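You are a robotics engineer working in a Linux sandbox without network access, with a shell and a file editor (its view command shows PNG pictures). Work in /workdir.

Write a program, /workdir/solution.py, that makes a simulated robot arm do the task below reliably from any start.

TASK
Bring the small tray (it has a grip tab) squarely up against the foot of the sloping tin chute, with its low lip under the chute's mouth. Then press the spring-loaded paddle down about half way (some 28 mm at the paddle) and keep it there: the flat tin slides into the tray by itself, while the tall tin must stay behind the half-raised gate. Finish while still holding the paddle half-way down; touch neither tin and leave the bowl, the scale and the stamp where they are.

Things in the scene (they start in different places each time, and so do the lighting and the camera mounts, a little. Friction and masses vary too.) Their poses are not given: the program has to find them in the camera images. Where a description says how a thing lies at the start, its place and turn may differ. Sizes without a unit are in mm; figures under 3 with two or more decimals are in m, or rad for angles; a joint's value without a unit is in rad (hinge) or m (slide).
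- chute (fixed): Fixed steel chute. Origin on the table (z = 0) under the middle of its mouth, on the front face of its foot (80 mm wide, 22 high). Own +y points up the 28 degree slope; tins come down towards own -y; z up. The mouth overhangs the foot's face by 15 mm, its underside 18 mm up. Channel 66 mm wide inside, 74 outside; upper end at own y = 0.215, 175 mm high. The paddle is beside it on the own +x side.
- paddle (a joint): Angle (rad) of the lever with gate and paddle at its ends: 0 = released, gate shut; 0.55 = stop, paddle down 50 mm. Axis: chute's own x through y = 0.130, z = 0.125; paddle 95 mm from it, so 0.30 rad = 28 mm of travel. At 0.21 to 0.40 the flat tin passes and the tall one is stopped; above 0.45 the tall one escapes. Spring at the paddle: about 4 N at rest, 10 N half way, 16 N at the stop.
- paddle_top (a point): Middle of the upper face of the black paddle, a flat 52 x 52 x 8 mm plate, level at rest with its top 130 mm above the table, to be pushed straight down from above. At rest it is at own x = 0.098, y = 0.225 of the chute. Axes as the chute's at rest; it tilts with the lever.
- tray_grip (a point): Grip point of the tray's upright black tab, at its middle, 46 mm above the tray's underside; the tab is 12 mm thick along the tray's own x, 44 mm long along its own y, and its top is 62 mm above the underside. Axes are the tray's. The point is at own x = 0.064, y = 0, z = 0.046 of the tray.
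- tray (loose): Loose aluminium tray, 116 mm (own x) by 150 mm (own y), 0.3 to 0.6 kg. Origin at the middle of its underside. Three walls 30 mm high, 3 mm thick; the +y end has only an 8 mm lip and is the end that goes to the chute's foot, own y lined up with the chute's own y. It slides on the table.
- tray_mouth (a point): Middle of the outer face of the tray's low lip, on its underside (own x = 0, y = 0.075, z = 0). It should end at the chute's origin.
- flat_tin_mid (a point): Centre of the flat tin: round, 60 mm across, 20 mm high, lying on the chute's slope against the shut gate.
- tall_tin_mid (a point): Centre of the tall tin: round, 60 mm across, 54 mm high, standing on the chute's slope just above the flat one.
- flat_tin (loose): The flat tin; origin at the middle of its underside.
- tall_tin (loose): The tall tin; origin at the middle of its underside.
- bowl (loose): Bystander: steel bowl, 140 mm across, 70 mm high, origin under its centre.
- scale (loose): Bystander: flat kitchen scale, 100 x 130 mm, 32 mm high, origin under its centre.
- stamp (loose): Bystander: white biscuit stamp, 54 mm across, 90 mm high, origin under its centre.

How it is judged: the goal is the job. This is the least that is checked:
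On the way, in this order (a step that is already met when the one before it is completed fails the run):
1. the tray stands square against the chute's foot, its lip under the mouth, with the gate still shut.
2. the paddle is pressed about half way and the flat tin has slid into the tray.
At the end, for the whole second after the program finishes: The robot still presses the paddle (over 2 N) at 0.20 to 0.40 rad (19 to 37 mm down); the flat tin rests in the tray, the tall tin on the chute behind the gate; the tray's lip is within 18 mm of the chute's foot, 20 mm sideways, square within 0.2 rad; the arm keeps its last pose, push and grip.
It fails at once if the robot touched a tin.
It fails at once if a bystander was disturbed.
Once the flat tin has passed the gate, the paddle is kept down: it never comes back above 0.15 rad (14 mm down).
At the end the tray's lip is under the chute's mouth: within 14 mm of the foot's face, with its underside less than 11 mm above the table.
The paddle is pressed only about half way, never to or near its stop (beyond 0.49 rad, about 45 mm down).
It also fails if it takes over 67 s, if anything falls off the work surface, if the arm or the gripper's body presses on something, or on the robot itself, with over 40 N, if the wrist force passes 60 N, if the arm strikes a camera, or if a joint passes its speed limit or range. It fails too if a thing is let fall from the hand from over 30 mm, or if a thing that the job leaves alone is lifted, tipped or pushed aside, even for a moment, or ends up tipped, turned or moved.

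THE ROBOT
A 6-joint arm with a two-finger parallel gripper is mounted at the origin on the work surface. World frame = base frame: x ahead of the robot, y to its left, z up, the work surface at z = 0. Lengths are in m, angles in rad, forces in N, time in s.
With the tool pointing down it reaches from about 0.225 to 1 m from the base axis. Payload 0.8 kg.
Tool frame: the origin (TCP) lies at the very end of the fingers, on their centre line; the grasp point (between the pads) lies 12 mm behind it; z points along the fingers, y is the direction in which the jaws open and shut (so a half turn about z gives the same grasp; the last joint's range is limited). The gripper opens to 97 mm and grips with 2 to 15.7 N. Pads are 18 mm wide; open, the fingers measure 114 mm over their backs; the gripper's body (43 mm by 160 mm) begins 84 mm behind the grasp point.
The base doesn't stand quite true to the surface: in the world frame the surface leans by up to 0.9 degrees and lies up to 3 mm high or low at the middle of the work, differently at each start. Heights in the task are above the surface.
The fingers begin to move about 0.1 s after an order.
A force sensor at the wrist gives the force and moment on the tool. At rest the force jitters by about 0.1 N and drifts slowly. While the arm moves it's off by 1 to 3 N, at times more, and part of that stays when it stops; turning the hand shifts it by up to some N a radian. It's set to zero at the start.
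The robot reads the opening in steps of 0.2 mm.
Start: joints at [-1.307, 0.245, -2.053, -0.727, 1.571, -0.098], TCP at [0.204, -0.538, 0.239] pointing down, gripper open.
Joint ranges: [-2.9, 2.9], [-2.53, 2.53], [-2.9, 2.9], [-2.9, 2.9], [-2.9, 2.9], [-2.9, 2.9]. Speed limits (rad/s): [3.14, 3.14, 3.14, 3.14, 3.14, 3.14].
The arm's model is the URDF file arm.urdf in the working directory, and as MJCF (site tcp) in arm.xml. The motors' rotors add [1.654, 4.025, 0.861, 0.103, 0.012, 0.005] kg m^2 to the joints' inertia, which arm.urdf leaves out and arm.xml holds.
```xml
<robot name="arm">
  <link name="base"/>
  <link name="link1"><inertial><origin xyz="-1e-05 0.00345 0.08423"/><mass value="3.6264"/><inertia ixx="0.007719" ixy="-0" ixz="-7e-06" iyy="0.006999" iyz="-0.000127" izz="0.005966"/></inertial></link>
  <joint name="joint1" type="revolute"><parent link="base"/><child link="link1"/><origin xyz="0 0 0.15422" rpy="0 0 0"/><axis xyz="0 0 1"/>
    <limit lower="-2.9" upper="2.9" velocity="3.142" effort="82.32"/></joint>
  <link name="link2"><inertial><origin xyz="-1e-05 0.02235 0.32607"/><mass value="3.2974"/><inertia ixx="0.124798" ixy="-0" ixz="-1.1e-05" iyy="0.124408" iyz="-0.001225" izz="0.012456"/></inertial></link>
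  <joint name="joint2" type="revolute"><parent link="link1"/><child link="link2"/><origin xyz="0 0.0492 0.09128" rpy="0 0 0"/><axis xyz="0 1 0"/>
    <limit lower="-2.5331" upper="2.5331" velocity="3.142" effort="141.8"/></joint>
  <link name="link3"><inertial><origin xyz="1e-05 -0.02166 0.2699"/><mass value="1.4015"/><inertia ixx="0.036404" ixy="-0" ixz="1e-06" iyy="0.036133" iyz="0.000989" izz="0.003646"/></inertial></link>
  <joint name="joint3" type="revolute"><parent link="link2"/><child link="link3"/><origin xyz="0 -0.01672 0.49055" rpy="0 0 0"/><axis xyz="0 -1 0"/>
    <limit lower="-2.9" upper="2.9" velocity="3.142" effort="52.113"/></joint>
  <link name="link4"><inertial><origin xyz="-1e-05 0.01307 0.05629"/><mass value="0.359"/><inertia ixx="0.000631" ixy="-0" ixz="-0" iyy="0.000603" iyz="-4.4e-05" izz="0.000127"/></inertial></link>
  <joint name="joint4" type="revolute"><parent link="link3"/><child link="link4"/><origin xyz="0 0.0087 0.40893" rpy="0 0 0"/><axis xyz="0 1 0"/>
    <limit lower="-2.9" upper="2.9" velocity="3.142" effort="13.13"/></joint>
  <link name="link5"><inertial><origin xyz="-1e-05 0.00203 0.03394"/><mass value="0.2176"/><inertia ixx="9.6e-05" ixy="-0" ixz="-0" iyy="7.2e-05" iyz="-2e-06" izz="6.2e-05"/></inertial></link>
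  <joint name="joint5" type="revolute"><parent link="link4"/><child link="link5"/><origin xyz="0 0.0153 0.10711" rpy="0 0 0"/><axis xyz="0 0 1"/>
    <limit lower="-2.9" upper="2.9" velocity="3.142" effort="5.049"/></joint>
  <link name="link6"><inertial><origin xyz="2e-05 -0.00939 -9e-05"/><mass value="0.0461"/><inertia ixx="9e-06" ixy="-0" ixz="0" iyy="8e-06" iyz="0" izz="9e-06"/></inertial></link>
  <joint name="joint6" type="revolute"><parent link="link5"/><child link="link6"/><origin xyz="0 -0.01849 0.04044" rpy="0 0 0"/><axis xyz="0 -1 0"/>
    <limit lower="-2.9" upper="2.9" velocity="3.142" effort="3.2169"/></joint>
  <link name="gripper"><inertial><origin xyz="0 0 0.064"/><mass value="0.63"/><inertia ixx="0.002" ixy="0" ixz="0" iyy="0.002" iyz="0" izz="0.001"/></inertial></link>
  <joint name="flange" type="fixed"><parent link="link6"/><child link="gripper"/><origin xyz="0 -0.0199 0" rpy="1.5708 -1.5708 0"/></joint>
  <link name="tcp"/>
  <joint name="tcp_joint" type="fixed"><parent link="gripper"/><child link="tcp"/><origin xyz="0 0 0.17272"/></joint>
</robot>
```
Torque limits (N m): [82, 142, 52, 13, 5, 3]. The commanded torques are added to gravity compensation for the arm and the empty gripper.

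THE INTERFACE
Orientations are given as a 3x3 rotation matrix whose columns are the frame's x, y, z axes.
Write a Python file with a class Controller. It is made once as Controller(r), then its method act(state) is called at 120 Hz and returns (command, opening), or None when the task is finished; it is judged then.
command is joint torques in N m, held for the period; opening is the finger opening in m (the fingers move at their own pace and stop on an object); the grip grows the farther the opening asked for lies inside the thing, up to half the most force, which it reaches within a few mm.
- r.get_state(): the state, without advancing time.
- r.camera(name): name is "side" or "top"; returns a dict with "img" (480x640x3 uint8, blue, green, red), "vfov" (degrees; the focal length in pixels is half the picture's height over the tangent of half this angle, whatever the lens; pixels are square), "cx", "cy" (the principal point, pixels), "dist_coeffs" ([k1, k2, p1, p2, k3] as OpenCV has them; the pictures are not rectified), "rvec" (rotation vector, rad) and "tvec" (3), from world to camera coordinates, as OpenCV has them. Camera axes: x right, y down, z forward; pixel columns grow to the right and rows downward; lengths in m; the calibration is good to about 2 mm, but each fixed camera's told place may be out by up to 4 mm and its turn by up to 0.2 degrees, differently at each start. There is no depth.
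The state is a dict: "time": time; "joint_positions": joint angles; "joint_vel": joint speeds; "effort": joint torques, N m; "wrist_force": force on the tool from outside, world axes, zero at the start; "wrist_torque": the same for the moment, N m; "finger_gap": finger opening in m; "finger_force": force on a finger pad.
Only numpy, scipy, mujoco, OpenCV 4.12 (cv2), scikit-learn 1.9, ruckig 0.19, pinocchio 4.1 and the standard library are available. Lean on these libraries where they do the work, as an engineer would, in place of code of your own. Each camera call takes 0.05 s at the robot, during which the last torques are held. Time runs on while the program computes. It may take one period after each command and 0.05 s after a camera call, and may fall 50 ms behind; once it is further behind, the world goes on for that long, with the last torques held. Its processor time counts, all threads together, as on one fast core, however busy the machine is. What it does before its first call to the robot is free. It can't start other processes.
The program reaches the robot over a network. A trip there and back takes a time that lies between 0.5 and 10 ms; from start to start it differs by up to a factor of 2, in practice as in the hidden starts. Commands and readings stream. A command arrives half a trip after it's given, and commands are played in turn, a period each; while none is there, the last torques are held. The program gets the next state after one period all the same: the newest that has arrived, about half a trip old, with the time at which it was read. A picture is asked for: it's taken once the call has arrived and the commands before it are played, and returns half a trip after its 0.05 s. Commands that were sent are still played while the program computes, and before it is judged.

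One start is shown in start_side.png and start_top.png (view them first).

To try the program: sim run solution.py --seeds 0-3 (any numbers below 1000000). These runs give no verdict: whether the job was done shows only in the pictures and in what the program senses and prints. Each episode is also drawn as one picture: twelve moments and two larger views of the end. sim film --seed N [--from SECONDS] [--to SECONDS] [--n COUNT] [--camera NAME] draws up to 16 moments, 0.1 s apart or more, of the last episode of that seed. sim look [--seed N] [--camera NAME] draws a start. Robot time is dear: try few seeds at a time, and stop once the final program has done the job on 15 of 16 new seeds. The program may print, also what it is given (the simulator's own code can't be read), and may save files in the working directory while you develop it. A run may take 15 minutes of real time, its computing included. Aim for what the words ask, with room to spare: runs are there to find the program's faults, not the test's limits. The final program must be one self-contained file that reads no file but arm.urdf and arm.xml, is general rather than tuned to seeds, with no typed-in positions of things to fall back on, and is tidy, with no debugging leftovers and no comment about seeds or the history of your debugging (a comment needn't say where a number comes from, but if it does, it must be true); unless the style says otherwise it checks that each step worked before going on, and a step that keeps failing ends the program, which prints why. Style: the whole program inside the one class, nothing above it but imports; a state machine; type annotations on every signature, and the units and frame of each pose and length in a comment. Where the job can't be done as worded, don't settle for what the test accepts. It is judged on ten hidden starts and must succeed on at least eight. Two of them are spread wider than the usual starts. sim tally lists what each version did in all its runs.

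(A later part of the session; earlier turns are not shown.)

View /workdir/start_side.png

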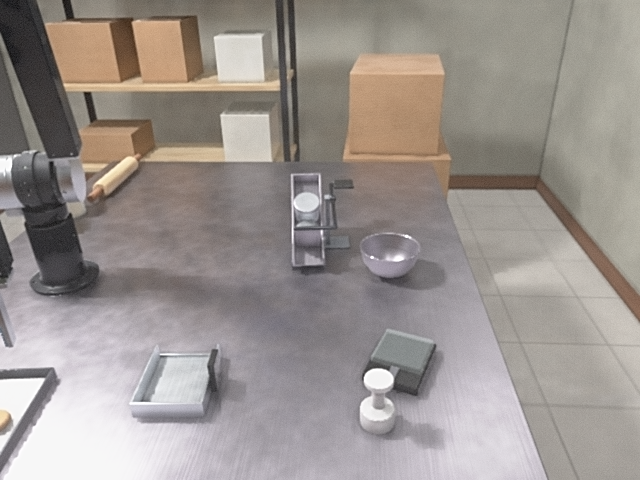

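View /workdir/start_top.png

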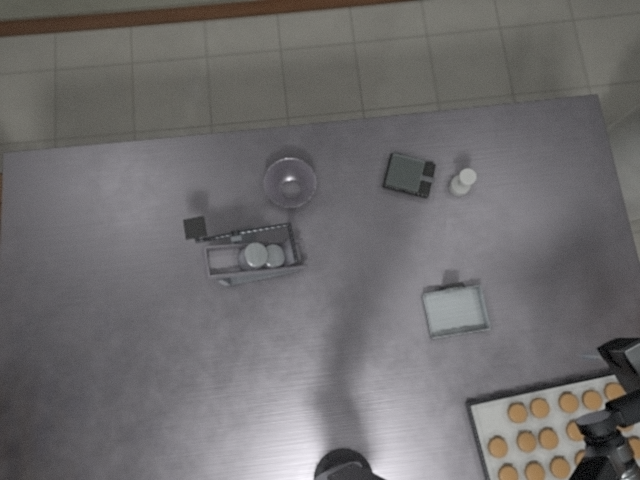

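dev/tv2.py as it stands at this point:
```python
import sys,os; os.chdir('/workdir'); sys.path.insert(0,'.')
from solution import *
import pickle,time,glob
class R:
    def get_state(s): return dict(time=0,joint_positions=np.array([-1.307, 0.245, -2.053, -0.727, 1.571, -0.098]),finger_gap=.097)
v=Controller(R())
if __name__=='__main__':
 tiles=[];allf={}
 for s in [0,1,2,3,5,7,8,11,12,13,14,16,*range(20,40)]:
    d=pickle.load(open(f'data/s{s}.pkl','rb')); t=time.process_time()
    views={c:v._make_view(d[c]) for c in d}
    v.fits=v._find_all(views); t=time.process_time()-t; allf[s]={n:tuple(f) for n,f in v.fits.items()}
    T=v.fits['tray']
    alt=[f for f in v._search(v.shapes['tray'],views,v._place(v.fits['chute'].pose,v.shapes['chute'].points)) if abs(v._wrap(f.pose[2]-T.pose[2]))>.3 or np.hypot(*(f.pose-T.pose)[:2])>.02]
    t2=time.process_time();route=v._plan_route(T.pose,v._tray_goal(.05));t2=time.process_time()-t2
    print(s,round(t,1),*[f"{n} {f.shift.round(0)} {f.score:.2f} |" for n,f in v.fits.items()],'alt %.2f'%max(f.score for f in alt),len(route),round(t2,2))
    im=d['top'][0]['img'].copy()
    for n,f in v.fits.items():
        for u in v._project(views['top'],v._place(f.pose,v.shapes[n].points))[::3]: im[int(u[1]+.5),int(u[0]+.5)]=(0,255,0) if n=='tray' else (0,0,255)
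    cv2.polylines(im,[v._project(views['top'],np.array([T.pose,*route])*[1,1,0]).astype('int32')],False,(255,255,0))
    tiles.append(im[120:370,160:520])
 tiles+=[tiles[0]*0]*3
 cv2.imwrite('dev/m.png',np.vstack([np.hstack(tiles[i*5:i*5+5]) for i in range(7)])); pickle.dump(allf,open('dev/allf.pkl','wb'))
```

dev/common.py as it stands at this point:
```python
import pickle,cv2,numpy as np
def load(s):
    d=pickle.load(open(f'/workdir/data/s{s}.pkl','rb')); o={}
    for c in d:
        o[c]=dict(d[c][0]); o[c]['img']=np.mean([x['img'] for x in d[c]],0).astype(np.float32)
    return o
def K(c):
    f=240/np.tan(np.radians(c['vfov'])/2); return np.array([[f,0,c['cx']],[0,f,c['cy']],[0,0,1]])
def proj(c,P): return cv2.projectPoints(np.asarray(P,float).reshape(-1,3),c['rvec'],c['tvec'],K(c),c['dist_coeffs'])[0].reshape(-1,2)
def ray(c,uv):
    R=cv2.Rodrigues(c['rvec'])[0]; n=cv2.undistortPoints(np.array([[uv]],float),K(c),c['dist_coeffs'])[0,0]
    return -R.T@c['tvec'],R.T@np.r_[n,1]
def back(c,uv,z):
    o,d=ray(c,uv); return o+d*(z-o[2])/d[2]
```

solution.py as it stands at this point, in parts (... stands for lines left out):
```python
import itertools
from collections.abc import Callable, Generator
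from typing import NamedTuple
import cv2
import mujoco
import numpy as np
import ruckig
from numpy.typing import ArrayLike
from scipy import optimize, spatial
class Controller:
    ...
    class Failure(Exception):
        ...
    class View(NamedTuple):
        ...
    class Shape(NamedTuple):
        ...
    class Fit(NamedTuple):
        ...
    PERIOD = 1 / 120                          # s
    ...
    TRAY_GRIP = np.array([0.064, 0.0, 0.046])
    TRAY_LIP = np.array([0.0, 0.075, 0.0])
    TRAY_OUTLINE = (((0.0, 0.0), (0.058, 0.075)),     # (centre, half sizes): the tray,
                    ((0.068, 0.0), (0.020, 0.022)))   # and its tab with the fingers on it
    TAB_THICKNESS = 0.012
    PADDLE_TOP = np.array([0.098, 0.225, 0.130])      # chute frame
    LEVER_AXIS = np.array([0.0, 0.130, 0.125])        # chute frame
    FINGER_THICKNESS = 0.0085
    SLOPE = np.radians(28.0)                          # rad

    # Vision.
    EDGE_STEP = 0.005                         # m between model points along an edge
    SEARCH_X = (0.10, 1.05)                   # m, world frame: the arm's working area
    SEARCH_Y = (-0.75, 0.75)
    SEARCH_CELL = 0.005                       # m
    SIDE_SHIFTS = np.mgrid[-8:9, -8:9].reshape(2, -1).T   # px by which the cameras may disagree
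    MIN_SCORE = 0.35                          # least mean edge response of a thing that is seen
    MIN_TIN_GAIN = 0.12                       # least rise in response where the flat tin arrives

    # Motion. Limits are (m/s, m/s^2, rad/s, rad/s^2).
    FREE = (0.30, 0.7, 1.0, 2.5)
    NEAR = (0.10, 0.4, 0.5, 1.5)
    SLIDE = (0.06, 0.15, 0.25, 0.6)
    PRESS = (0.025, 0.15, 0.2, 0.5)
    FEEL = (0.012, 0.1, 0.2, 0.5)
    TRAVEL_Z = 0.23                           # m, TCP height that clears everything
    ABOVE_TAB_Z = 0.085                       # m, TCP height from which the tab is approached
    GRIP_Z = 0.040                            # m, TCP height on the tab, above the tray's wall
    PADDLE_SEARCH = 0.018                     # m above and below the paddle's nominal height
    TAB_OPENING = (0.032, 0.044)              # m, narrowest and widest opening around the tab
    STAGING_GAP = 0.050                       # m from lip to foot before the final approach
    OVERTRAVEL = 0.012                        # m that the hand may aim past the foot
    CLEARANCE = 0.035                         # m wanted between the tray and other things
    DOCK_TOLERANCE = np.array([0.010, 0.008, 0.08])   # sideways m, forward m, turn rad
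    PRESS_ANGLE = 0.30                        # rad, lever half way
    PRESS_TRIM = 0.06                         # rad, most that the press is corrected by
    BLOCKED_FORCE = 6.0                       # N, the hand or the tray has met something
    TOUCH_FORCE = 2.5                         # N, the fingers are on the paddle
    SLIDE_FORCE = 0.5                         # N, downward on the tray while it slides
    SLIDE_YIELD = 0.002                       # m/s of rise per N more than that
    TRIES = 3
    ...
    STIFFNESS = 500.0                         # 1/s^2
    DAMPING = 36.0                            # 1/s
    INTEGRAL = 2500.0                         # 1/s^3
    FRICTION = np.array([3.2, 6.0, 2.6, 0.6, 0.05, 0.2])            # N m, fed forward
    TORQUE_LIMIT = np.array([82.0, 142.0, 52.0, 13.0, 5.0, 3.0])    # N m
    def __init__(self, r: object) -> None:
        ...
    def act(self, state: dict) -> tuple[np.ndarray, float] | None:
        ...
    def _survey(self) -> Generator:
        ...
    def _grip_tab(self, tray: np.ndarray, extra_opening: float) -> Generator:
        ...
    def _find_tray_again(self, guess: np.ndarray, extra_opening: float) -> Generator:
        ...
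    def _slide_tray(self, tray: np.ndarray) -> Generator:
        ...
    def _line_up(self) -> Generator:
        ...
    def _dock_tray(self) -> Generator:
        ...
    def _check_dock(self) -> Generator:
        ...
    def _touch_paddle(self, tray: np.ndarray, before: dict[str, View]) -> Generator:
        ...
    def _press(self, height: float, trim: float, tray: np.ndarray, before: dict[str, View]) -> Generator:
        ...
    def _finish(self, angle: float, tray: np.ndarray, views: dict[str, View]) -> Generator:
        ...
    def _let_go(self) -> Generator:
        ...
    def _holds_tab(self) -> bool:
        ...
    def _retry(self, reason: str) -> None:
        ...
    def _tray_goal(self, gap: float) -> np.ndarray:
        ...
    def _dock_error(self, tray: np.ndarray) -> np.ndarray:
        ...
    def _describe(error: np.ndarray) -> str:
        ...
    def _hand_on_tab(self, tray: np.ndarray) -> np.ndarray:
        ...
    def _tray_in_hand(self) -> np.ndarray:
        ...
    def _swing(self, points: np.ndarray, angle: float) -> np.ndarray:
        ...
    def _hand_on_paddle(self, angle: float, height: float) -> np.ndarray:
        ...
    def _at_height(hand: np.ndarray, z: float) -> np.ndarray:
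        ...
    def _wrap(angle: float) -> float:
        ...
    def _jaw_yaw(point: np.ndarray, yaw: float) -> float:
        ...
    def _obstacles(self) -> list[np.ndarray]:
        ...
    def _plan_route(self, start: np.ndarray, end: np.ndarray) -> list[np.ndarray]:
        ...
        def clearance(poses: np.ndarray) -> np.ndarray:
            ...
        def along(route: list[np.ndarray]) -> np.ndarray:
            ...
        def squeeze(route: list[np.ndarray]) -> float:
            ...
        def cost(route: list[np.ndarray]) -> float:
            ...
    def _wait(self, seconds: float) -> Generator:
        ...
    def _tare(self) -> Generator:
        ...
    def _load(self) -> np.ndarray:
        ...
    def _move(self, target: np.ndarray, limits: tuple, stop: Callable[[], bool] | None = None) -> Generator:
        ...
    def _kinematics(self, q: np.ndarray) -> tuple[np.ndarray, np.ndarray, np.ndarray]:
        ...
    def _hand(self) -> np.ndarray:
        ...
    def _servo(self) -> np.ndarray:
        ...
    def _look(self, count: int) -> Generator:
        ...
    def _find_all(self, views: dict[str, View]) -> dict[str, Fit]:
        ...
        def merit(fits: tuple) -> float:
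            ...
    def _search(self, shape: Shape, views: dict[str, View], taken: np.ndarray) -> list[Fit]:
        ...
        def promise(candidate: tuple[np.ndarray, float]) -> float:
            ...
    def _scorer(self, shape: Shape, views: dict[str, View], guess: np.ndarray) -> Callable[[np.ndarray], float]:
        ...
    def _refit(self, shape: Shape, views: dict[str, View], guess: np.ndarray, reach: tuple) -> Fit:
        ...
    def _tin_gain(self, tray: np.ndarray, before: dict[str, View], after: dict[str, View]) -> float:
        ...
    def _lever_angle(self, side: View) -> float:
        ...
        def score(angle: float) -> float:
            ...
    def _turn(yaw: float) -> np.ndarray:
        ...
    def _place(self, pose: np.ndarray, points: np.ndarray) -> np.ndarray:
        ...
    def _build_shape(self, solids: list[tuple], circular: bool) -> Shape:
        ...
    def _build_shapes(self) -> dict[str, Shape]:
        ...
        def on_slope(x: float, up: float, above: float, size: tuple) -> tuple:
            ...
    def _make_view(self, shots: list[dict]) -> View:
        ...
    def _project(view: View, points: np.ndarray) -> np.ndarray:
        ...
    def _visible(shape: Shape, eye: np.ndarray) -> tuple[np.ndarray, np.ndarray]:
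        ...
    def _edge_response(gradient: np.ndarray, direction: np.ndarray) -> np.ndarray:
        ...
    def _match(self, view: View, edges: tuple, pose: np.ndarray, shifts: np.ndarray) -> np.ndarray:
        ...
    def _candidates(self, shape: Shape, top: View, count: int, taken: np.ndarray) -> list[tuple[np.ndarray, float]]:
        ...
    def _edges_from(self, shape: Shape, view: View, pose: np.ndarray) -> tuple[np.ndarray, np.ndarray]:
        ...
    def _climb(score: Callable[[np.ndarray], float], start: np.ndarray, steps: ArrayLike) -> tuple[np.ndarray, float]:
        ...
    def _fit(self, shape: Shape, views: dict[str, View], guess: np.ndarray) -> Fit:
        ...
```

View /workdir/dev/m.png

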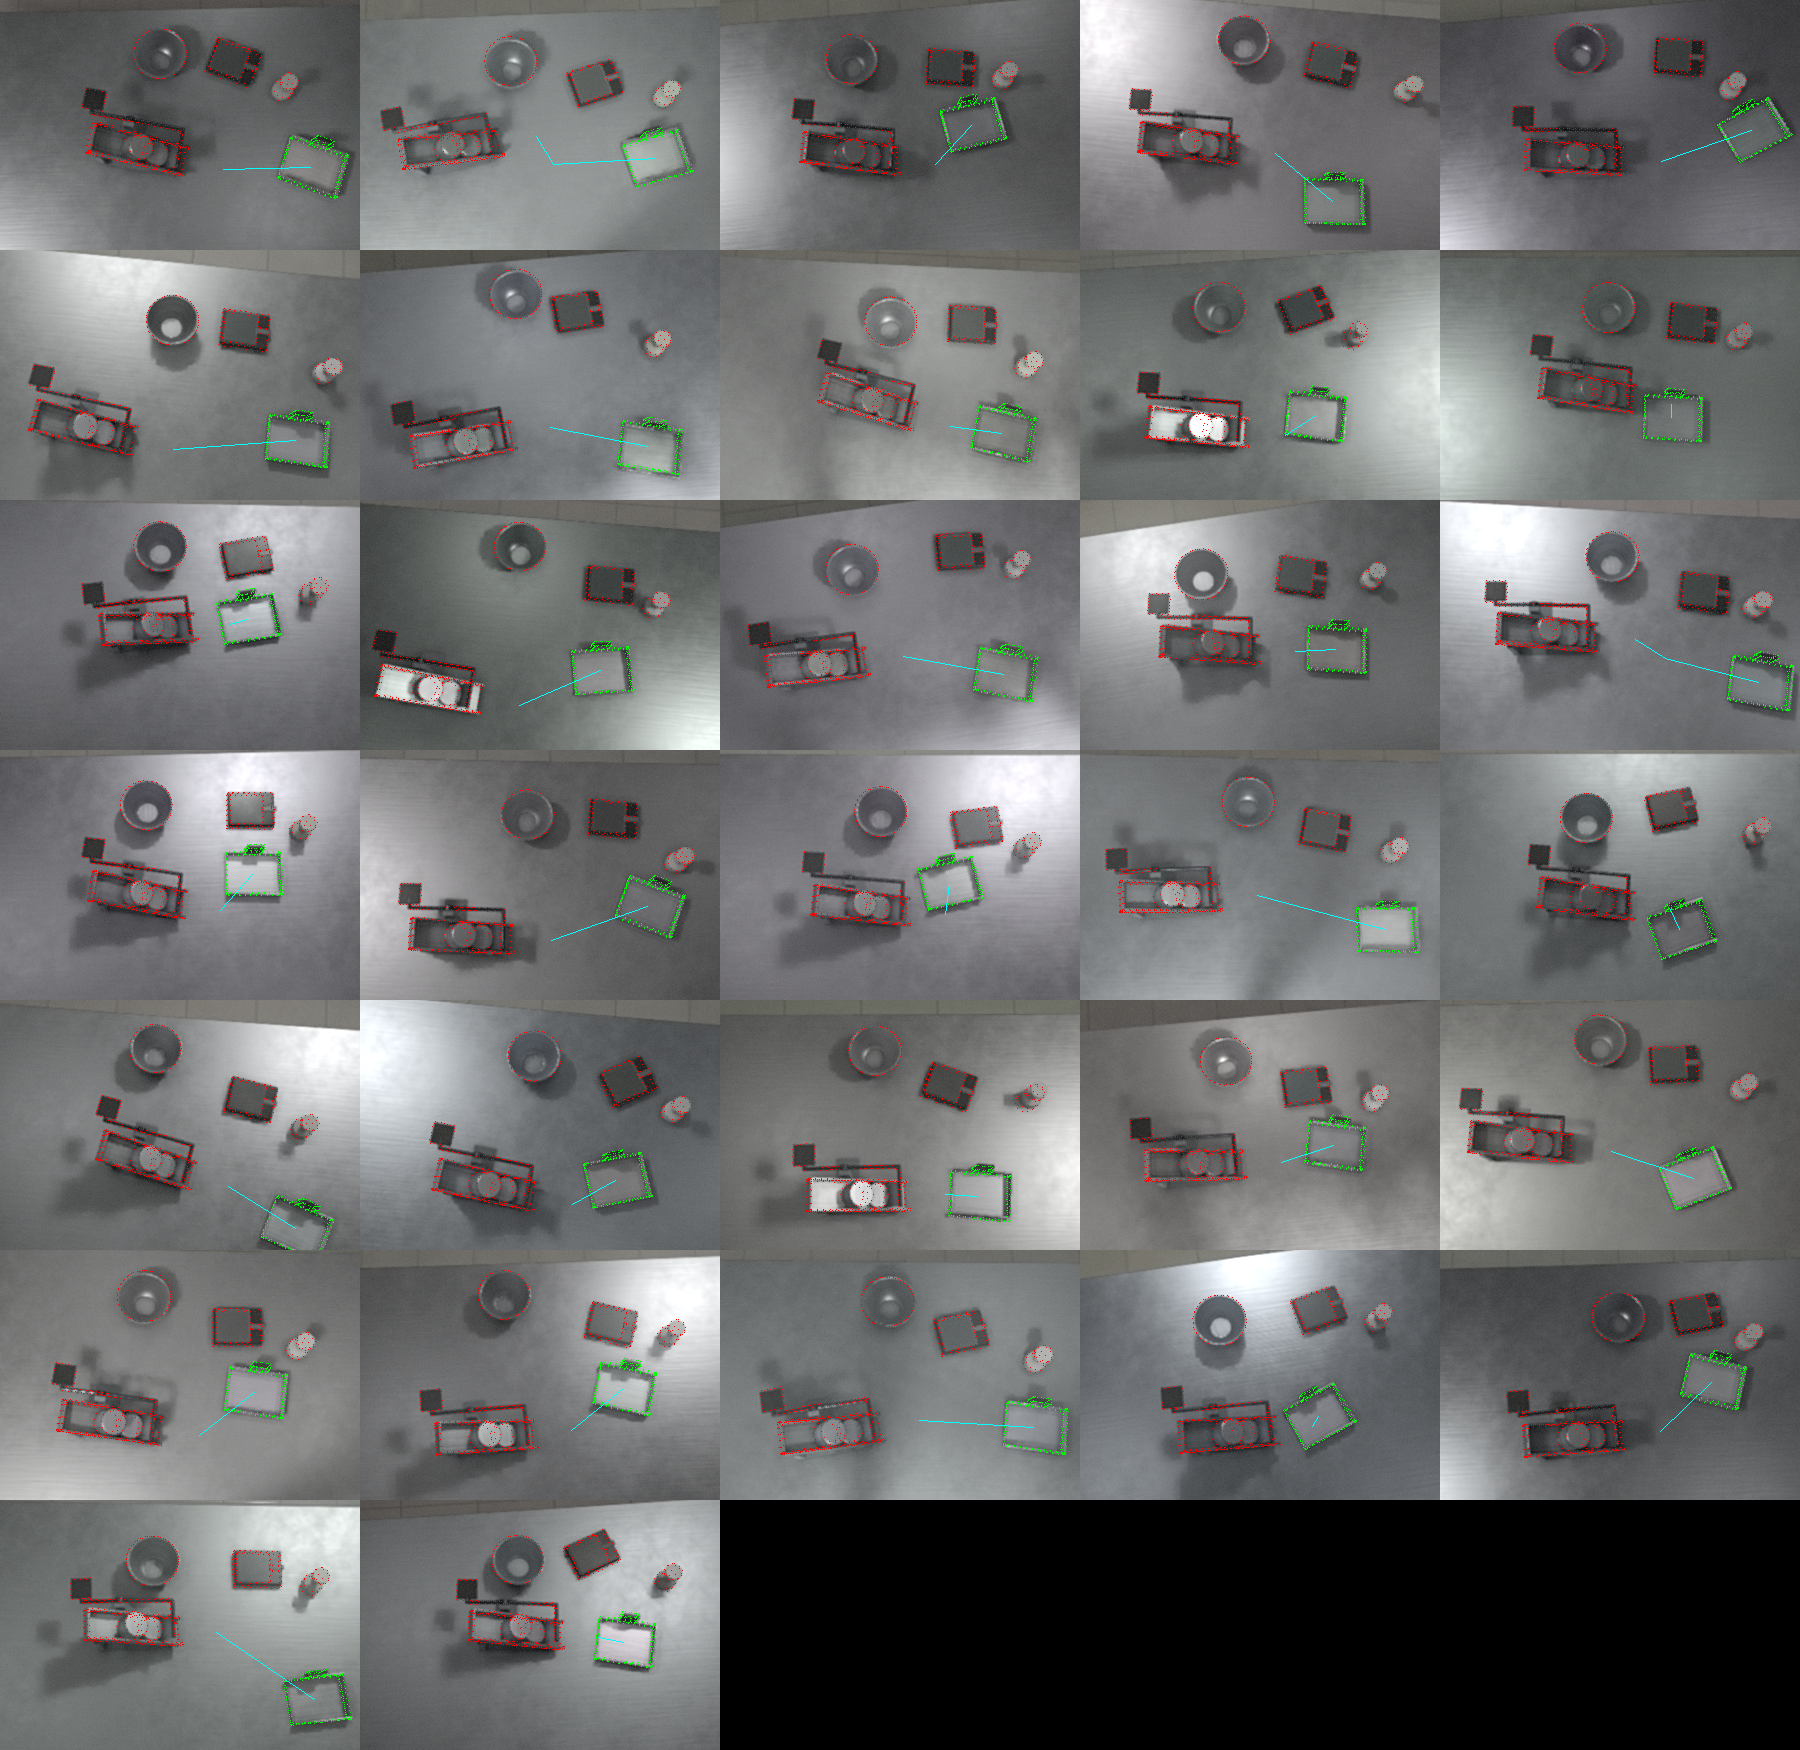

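```bash
cd /workdir; sed -i 's/np.mgrid\[-8:9, -8:9\].reshape(2, -1).T   #/np.mgrid[-11:12, -11:12].reshape(2, -1).T   #/' solution.py; cat > dev/z.py <<'E'
from tv2 import *
allf=pickle.load(open('dev/allf.pkl','rb'));cols=[]
for s in [8,11,26,31,20,21]:
    d=pickle.load(open(f'data/s{s}.pkl','rb'));col=[]
    p,sf,_=allf[s]['tray']
    for c in ('top','side'):
        V=v._make_view(d[c]);im=np.mean([x['img'] for x in d[c]],0);k=4 if c=='top' else 3;w=336//k
        o=(v._project(V,v._place(p,np.array([.01,0,.02])))+sf*(c=='side')-w/2).astype(int)
        im=cv2.getRectSubPix(im.astype('float32'),(w,w),tuple(o+(w-1)/2));im=cv2.resize(cv2.normalize(im,None,0,255,cv2.NORM_MINMAX),None,fx=k,fy=k,interpolation=cv2.INTER_CUBIC).clip(0,255).astype('uint8');col.append(im.copy())
        for u in v._project(V,v._place(p,v._edges_from(v.shapes['tray'],V,p)[0]))+sf*(c=='side'): cv2.circle(im,tuple(((u-o+.5)*k).astype(int)),1,(0,0,255),-1)
        col.append(im)
    cols.append(np.vstack(col))
cv2.imwrite('dev/m.png',np.hstack(cols))
E
python dev/z.py
```

View /workdir/dev/m.png

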